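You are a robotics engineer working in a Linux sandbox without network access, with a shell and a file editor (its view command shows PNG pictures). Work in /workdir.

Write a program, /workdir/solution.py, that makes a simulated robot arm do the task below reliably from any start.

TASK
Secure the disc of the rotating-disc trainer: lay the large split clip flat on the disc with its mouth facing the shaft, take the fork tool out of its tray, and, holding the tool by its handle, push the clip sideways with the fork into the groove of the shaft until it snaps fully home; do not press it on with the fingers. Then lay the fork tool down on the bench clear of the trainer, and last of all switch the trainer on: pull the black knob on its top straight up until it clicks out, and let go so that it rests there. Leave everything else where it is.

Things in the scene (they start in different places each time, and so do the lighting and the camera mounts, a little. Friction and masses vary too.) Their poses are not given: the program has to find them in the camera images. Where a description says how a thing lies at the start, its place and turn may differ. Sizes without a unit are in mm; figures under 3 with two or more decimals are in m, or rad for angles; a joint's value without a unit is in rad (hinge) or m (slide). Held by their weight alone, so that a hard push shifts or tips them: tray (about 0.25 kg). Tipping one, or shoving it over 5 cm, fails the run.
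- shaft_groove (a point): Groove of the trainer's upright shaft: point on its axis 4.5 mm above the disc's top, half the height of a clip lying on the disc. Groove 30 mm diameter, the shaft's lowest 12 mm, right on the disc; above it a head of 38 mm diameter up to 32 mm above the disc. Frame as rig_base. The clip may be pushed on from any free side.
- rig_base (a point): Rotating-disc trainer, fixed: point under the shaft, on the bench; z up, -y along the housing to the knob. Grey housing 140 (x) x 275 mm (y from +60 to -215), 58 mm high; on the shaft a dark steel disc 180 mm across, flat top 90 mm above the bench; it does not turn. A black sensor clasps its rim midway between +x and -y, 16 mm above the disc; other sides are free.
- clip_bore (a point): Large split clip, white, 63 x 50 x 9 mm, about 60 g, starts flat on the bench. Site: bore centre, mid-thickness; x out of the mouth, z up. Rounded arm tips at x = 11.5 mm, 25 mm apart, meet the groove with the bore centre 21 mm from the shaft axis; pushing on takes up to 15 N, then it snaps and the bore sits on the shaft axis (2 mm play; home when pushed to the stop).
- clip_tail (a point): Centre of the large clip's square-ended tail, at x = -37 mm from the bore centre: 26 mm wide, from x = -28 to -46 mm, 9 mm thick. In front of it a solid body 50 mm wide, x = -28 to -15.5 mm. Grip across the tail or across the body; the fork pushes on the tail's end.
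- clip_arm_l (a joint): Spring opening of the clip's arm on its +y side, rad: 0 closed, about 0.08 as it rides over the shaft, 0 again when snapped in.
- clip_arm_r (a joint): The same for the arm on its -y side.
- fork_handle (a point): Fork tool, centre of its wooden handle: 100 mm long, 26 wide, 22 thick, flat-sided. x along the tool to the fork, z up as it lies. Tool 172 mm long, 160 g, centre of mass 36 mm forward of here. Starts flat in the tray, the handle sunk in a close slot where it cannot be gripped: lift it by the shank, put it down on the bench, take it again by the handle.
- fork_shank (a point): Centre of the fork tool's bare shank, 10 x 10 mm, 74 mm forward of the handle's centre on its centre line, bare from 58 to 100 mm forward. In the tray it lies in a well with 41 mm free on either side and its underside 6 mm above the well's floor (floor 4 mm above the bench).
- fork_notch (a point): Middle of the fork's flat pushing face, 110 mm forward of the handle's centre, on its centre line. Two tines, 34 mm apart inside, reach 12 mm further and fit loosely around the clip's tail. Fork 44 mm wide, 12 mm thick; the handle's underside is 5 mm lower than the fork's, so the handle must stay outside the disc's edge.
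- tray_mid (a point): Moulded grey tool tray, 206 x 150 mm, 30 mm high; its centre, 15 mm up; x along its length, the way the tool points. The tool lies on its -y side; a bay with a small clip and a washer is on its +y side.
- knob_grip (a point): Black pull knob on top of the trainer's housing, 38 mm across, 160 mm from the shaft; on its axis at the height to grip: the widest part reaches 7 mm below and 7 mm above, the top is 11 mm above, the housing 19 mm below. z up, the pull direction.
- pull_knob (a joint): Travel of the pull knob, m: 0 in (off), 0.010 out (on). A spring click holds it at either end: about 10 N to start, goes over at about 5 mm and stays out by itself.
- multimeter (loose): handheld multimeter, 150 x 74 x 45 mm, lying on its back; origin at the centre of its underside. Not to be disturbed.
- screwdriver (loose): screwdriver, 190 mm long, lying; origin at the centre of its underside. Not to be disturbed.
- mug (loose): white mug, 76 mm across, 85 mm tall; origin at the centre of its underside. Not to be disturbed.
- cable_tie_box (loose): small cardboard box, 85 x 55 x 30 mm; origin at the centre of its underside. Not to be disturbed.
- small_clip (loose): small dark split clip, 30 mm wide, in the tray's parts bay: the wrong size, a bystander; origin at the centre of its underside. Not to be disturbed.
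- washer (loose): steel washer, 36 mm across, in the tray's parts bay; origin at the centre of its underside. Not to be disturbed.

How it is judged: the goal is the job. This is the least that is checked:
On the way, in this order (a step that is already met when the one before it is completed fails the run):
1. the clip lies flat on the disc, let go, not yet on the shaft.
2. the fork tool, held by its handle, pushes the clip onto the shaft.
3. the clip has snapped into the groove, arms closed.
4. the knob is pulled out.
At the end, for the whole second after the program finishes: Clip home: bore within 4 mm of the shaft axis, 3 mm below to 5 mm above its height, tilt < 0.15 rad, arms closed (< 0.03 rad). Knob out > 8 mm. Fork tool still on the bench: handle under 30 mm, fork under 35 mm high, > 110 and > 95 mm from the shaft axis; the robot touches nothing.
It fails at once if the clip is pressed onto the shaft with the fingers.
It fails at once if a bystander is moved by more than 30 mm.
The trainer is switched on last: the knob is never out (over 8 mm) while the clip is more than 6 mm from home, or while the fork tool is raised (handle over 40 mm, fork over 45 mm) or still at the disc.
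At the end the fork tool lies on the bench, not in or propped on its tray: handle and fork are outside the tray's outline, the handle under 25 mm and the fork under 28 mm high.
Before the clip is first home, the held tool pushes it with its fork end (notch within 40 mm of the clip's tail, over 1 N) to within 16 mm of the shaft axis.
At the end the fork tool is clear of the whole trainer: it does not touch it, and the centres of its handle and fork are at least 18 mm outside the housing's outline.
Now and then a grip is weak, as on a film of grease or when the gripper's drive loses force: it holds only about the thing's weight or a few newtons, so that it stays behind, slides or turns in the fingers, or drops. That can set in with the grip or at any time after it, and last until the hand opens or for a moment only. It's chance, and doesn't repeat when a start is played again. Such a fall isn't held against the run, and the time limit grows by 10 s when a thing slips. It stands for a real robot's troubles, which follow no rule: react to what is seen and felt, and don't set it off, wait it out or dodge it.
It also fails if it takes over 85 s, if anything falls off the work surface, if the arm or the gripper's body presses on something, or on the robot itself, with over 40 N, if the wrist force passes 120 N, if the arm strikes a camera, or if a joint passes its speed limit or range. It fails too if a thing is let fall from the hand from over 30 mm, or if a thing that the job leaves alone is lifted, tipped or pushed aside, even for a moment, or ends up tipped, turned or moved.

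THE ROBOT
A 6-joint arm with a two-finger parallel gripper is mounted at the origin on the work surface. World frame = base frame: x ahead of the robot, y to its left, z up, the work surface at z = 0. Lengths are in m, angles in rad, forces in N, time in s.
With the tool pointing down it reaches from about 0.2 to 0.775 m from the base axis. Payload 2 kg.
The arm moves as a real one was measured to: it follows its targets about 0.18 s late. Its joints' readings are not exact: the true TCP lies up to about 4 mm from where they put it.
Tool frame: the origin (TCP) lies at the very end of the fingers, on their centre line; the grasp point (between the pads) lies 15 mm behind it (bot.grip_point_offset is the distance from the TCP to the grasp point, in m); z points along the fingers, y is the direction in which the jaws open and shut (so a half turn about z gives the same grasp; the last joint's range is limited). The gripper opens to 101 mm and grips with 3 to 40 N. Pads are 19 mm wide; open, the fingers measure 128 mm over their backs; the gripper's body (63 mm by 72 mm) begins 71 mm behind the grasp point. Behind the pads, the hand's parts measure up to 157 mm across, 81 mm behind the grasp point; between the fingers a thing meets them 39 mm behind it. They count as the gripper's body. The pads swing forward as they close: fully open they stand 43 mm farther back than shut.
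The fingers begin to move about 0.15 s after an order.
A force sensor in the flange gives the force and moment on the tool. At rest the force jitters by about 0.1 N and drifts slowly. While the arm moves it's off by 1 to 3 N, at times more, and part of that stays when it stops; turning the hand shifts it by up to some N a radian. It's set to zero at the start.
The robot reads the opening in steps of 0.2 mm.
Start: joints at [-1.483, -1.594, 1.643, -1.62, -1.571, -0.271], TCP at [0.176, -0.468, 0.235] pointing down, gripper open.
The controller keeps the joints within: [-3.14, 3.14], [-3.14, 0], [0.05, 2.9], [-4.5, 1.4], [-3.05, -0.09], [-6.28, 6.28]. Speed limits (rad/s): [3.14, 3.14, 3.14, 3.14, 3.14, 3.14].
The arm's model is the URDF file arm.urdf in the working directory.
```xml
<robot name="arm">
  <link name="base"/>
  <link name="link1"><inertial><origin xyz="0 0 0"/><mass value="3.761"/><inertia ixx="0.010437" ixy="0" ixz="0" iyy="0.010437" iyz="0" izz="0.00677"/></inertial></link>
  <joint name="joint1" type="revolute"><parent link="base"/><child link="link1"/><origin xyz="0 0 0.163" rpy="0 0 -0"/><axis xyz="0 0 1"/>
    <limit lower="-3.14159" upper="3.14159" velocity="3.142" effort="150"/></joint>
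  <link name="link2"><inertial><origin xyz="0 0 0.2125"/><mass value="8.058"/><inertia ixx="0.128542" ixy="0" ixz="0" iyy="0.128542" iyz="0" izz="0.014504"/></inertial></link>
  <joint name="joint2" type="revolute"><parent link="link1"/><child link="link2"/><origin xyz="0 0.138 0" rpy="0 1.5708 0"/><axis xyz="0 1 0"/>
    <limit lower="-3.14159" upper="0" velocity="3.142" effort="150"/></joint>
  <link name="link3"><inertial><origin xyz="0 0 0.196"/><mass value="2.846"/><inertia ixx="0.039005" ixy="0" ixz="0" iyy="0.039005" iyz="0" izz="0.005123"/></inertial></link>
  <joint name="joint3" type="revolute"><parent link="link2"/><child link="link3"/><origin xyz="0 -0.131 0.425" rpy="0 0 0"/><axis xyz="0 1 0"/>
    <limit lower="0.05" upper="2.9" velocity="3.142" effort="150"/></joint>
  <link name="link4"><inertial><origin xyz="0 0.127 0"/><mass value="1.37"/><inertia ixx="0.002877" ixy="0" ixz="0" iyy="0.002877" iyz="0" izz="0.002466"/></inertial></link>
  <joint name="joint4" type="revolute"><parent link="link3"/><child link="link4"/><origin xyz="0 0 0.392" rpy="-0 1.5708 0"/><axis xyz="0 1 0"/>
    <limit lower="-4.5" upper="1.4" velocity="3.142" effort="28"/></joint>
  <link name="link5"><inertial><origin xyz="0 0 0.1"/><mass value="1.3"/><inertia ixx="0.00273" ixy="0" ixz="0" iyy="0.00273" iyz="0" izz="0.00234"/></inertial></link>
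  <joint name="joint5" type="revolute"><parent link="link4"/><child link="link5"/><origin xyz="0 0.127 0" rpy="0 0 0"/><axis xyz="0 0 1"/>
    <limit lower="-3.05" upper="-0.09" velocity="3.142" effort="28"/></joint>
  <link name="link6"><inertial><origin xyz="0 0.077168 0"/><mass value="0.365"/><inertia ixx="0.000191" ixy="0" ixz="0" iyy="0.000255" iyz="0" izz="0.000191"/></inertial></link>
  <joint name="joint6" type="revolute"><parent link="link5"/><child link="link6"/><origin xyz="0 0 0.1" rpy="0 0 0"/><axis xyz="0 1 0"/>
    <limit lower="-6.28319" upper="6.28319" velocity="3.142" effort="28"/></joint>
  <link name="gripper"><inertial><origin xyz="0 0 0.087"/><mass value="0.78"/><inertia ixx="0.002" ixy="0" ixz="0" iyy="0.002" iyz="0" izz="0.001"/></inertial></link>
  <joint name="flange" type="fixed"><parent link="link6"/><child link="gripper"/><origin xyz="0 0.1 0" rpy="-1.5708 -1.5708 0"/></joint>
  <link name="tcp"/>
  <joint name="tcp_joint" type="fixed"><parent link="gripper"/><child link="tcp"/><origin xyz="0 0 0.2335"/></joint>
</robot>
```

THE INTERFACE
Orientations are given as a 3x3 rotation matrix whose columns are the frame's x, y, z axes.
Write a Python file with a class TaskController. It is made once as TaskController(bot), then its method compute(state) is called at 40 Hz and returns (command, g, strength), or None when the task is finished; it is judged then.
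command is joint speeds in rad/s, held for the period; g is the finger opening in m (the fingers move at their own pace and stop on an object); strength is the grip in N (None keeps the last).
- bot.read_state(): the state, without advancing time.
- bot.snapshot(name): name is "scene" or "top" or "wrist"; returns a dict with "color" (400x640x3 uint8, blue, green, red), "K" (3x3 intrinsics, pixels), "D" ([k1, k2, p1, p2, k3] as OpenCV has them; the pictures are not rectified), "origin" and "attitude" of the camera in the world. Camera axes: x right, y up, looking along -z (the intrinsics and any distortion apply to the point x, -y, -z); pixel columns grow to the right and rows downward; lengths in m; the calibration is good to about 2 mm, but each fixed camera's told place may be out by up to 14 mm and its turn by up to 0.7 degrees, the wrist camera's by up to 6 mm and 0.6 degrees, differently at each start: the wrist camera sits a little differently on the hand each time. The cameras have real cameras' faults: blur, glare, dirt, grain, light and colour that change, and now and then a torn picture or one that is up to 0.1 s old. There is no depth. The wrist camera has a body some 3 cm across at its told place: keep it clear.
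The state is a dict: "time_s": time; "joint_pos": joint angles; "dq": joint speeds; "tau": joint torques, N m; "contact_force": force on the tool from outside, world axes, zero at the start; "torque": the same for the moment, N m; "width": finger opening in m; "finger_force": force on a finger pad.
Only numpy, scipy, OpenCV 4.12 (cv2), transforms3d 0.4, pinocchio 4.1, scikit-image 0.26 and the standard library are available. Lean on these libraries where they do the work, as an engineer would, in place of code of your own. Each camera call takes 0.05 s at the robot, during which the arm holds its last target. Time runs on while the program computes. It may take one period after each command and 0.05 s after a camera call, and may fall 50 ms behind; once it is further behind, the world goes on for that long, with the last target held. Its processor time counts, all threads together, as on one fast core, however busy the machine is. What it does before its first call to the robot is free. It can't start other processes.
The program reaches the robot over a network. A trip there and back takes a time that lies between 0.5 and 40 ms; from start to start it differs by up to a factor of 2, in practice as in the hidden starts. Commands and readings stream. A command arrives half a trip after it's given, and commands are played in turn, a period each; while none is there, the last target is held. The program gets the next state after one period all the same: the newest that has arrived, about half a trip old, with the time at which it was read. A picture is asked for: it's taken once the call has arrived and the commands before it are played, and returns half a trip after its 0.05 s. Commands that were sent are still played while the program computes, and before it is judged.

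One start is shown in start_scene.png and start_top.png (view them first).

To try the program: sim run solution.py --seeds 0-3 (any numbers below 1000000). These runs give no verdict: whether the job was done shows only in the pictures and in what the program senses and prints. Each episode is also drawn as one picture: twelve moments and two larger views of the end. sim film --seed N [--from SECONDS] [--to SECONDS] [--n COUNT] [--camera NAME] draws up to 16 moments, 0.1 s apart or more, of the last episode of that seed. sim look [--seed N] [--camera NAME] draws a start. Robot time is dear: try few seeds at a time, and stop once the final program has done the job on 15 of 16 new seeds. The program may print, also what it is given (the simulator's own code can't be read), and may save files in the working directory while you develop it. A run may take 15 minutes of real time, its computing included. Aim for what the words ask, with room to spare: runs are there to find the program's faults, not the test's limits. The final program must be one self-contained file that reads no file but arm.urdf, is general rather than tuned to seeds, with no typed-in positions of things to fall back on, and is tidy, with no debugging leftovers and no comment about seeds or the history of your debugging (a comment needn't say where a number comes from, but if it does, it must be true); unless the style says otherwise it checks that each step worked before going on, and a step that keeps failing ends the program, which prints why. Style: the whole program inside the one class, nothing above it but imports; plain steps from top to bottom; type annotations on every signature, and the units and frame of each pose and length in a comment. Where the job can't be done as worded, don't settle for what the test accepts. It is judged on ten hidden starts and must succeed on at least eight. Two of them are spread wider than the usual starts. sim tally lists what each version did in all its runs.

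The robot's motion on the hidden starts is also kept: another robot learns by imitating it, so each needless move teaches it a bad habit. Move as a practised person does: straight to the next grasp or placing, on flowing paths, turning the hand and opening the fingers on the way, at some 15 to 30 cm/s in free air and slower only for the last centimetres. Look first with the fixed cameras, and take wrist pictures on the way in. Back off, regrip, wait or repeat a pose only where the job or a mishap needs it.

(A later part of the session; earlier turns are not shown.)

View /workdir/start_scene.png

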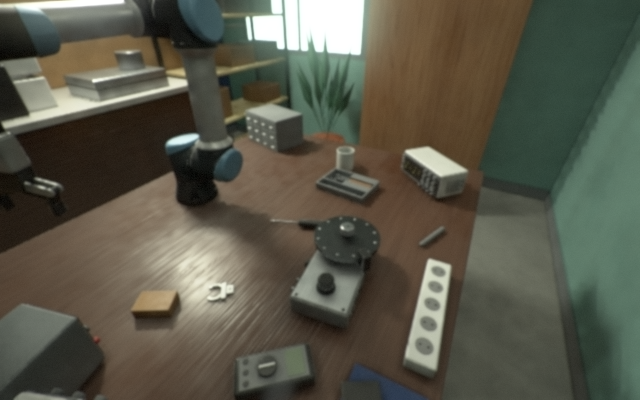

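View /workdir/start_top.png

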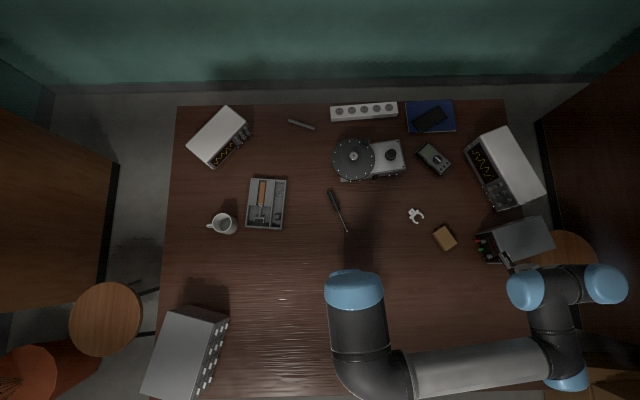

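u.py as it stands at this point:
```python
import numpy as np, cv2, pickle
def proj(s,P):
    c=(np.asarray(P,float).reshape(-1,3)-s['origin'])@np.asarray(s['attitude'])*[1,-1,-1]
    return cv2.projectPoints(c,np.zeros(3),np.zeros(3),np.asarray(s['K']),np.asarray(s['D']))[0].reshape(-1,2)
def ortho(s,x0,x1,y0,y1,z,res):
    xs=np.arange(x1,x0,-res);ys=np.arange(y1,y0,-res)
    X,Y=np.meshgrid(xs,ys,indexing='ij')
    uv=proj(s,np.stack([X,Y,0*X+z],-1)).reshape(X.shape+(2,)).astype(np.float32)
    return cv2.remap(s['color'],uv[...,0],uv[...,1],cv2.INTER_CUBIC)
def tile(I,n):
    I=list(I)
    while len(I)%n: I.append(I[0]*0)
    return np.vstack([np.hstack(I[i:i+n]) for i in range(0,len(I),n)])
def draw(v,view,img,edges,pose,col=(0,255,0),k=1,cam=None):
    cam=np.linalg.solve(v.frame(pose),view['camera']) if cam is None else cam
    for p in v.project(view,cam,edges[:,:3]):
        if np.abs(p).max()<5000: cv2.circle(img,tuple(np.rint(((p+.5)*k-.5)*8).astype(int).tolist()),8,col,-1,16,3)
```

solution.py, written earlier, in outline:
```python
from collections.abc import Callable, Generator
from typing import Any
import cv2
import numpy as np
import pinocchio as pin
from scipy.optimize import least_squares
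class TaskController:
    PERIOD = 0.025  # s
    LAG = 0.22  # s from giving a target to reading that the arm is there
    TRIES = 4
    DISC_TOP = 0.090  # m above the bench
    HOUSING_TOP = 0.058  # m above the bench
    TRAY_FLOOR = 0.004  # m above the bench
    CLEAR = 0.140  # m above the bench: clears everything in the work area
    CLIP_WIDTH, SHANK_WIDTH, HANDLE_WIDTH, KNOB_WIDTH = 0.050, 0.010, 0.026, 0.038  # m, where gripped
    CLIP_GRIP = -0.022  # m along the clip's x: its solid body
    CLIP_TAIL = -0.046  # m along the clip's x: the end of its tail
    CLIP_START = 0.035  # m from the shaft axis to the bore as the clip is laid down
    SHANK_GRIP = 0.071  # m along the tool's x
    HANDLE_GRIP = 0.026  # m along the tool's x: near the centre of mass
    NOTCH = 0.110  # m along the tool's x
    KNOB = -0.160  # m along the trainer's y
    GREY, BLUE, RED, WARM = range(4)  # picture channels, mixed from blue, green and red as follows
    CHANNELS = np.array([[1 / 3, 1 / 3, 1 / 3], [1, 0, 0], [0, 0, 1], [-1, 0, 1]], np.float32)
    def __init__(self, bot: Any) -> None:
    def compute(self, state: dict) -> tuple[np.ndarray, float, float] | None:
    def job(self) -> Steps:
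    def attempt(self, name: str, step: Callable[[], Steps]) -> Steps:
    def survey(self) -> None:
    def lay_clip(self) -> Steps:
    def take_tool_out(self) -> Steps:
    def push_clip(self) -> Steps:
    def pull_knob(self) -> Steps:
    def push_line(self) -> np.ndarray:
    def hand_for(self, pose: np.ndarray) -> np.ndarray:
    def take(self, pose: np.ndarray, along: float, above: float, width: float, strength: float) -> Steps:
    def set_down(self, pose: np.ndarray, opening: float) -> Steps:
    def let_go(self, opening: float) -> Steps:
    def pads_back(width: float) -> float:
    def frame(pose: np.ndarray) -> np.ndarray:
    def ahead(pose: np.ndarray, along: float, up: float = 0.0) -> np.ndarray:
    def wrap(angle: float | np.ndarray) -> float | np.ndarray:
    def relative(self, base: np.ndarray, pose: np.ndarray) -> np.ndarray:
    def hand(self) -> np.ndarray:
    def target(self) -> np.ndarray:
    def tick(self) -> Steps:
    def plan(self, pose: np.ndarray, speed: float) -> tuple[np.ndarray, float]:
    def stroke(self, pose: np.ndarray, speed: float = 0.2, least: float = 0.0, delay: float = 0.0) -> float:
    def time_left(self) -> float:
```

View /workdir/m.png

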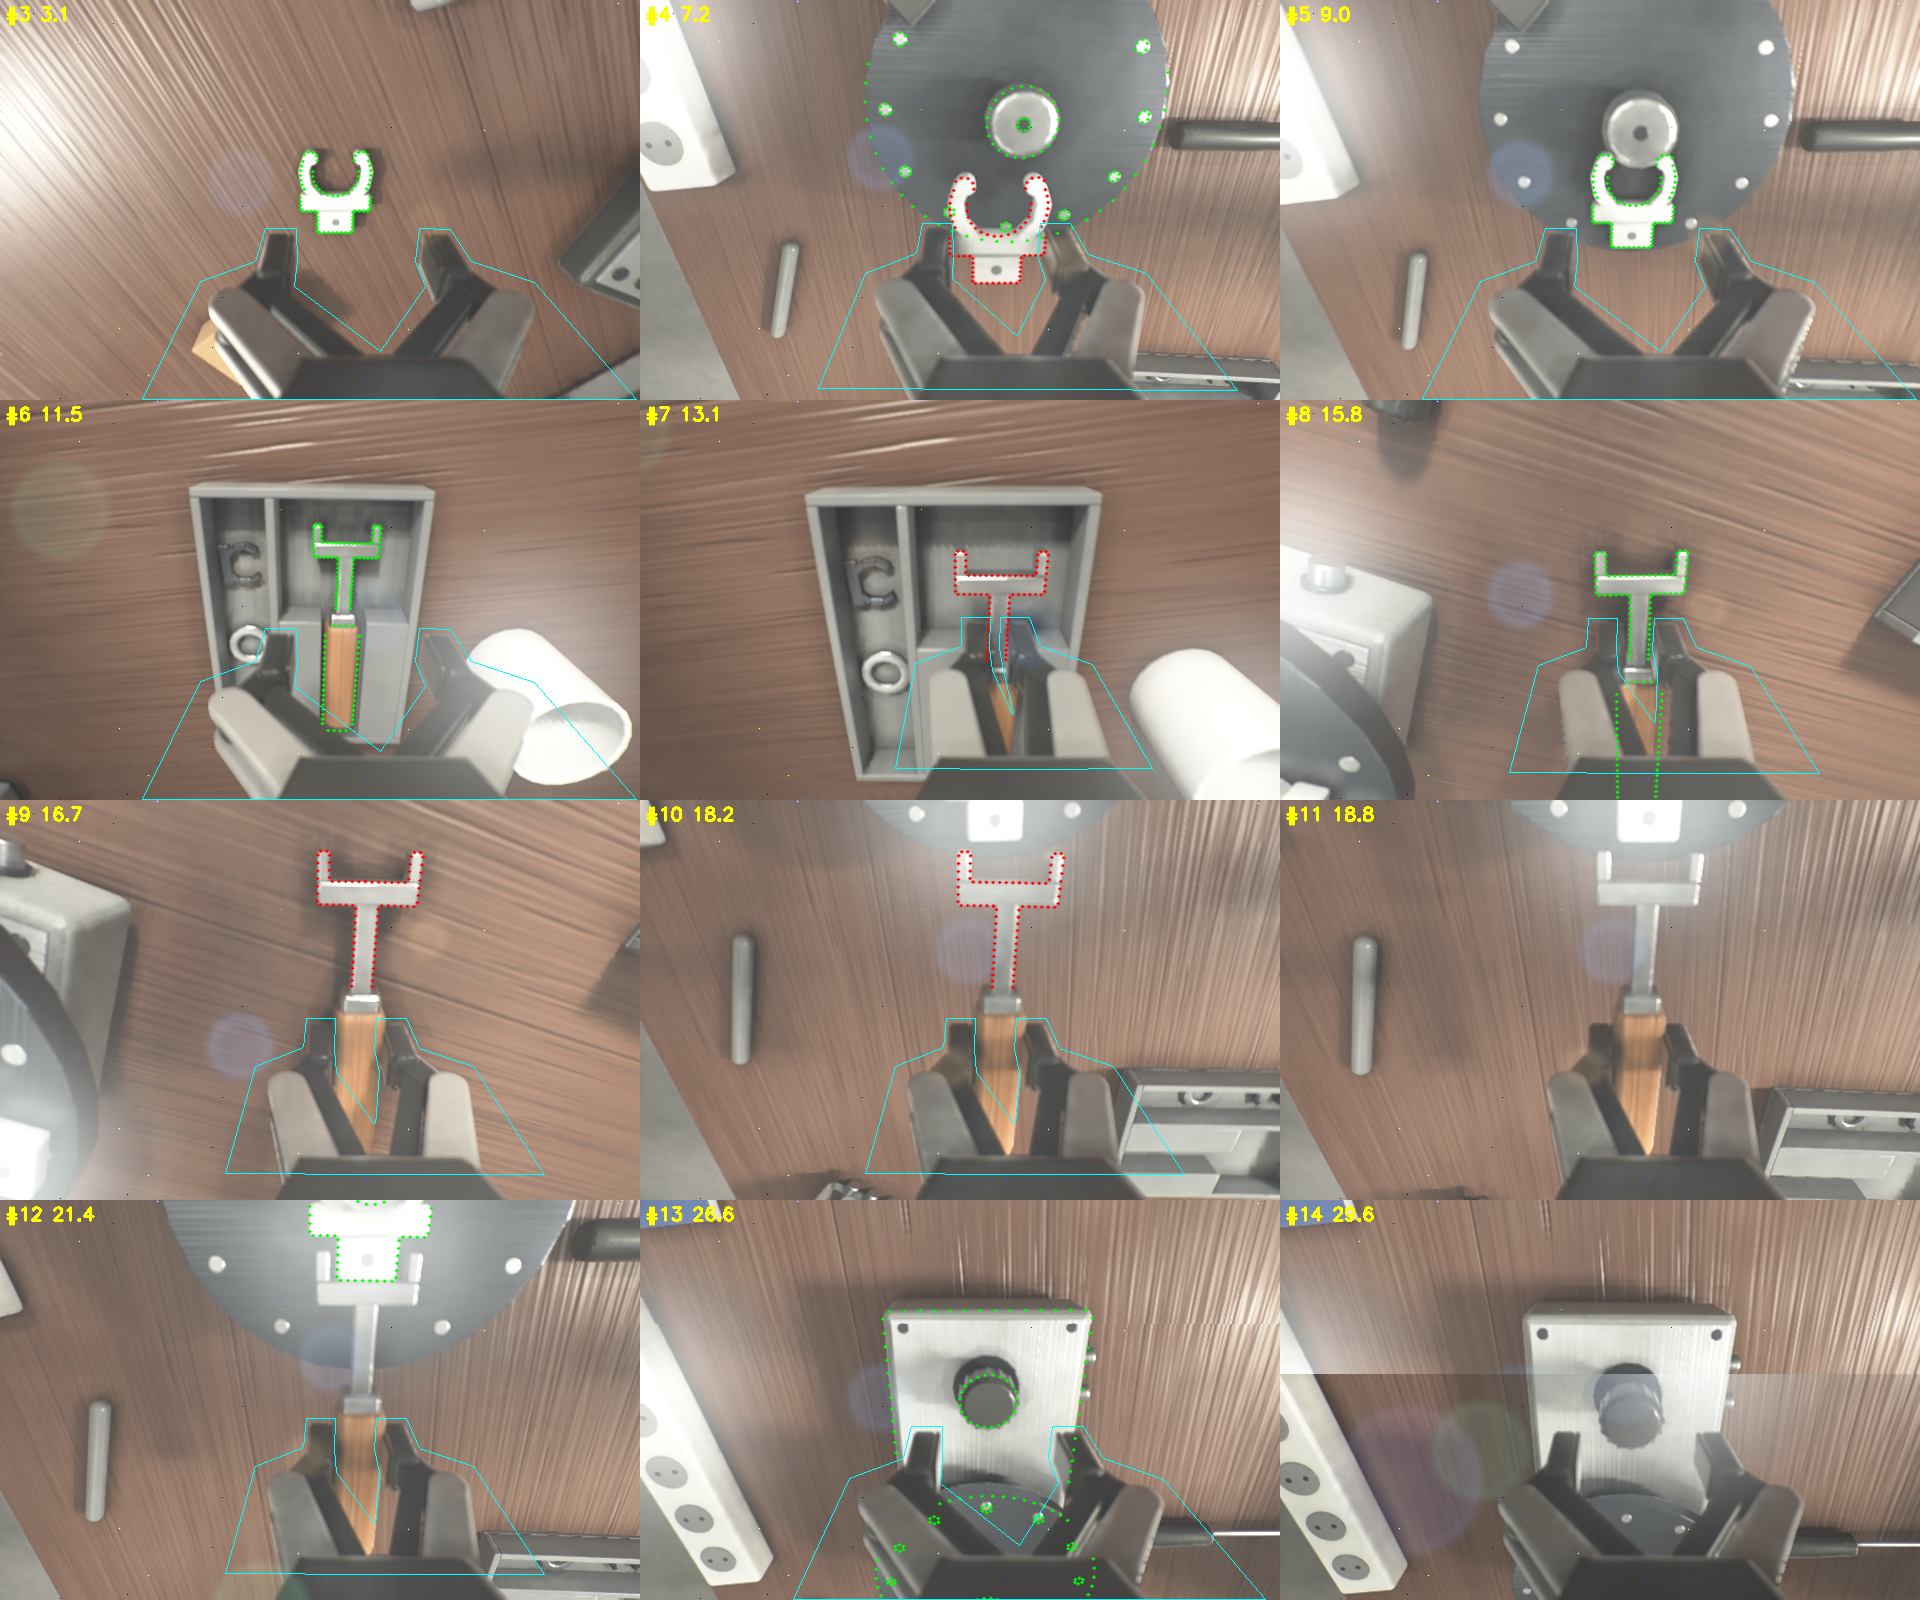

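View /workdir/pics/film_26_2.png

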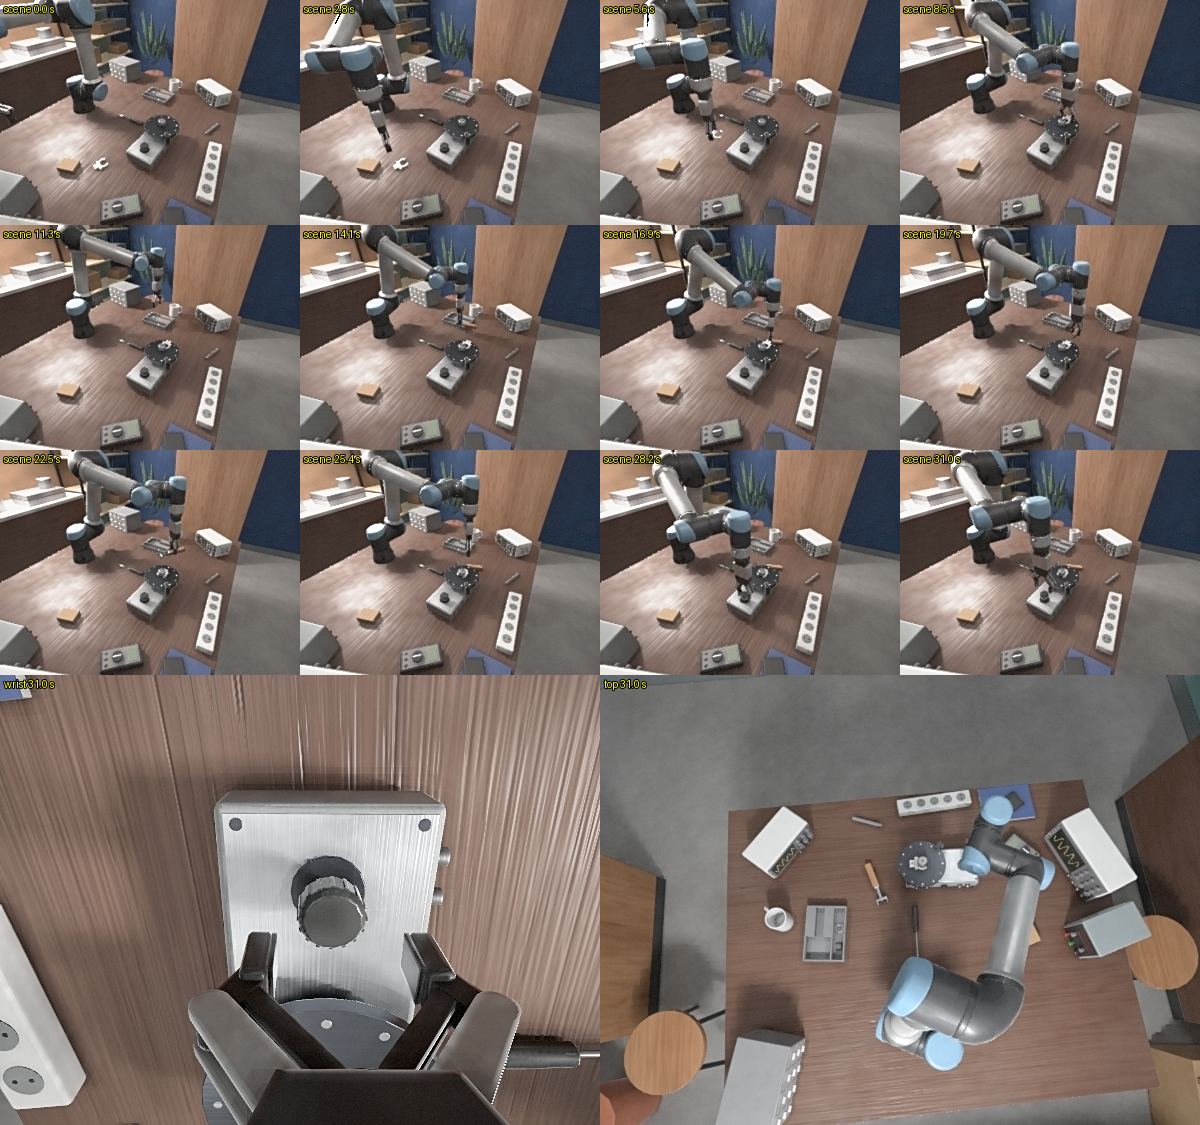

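```bash
cd /workdir; cat > t6.py <<'E'
from u import *; import sys; from solution import TaskController as T
v=T(None);R=pickle.load(open(f'd/r_1043.pkl','rb'));I=[]
for n,z,c in ((0,.009,(-.015,0)),(2,.009,(-.015,0)),(3,.009,(-.015,0)),(-1,.084,(0,-.16)),(4,.022,(0.02,0)),(7,.017,(.085,0))):
    f=R['fits'][n];s=R['shots'][f[0]];cam=np.linalg.solve(v.frame(f[6]),f[3])
    view=dict(K=np.array(s['K']),D=np.array(s['D']),camera=cam,image=s['color'])
    o=np.array([c[0]-.04,c[1]-.04,z]);im=v.plan_view(view,o,np.array([640,640]),.000125)
    for k in range(0,641,80): cv2.line(im,(k,0),(k,640),(255,0,0));cv2.line(im,(0,k),(640,k),(255,0,0));cv2.putText(im,f'{o[0]*1000+k/8:.0f}',(k,12),0,.4,(0,255,255));cv2.putText(im,f'{o[1]*1000+k/8:.0f}',(0,k),0,.4,(0,255,255))
    for p in f[5]: cv2.circle(im,tuple(((p[:2]-o[:2])*8000).astype(int).tolist()),2,(0,200,0),-1)
    I.append(im)
cv2.imwrite('m.png',tile(I,3))
for f in R['fits']:
    s=R['shots'][f[0]];view=v.make_view(s);view['camera']=f[3];view['hand']=f[4]
    p,q=v.refine(view,f[5],f[6],.01);print(f[0],f[1],((p-f[6])*1000).round(1),round(f[7],2),round(q,2))
M=np.array([l[0]['torque'] for l in R['log']]);t=np.array([l[0]['time_s'] for l in R['log']])
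for a,b in((0,3.5),(4.5,7.8),(9,12),(13,15),(17.1,19.5),(22,24),(25,27)): k=(t>a)&(t<b);print(a,np.abs(M[k]).max(0).round(2),np.abs([l[0]['contact_force'] for l in R['log']])[k].max(0).round(1))
E
python t6.py
```

View /workdir/m.png

```text
3 ['clip_edges'] [0.7 2.  4.  3.7] 0.57 0.62
4 ['rig_edges'] [ 0.  -0.2  0.6  0.1] 0.77 0.74
4 ['clip_edges'] [  2.8  -0.    3.8 -13.4] 0.51 0.57
5 ['clip_edges'] [ 0.1 -1.7  2.9 -0.5] 0.54 0.58
6 ['tool_edges'] [ 0.6  0.1 -2.1  0.3] 0.91 0.94
7 ['fork_edges'] [-1.  -1.  -2.8  5.7] 0.88 0.86
8 ['tool_edges'] [  1.1  -2.8  -0.3 -26.6] 0.62 0.87
9 ['fork_edges'] [-0.1 -0.2 -1.1  0.8] 1.0 0.99
10 ['fork_edges'] [-0.   0.1  0.1 -0.8] 0.84 0.84
12 ['clip_edges'] [-0.   0.  -0.2  0.5] 0.92 0.92
13 ['rig_edges'] [ 0.8  0.1 -1.9 -2.8] 0.59 0.65
0 [0.05 0.12 0.03] [3.4 5.2 2.5]
4.5 [0.09 0.1  0.03] [4.7 4.4 3.2]
9 [0.09 0.07 0.06] [5.4 4.2 2.7]
13 [0.14 0.12 0.07] [5.  2.7 3.4]
17.1 [0.06 0.08 0.05] [4.7 3.1 4.6]
22 [0.08 0.71 0.06] [5.2 3.5 6.2]
25 [0.11 0.04 0.06] [4.3 3.7 2.7]
```

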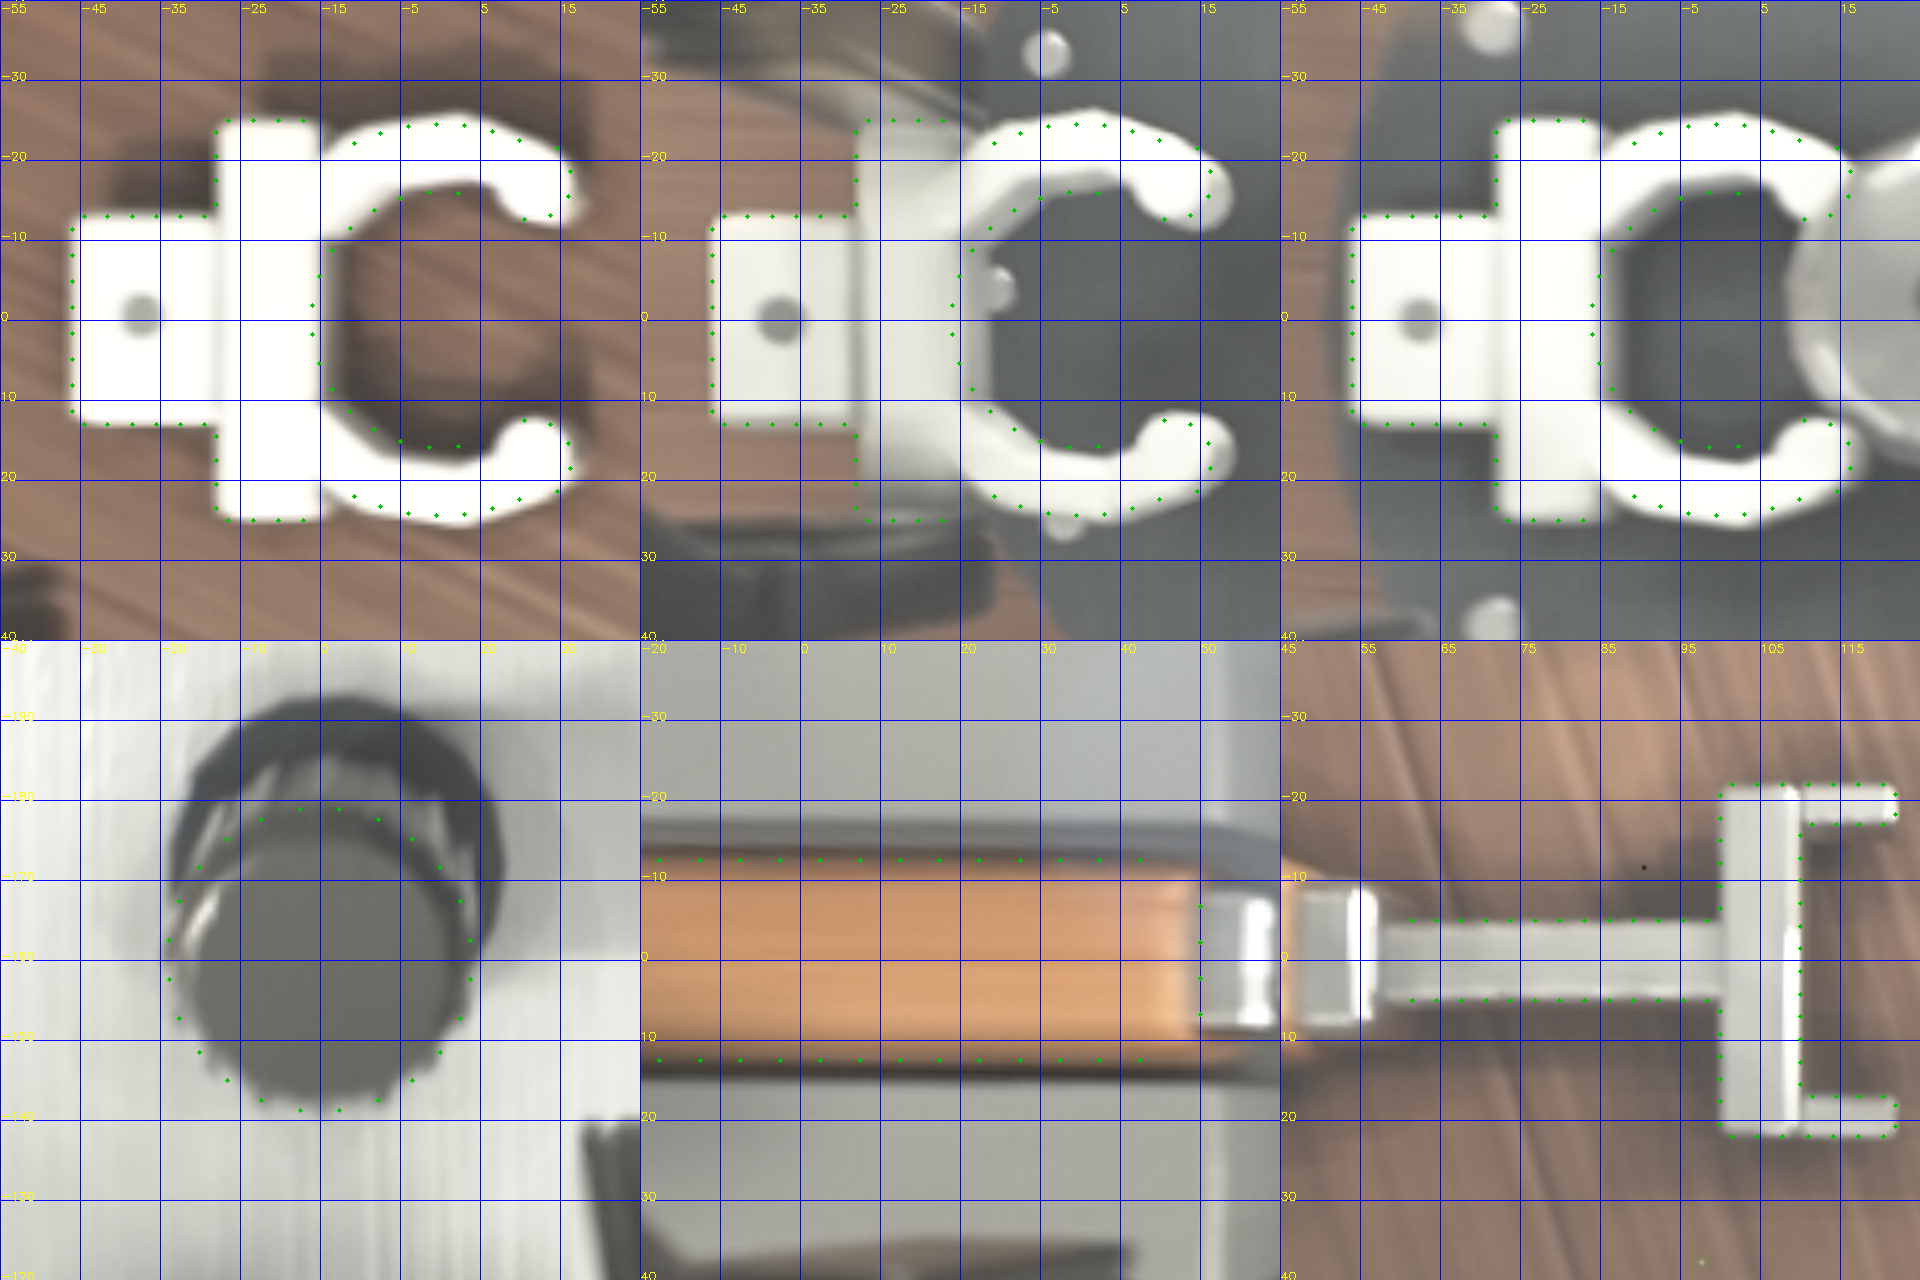

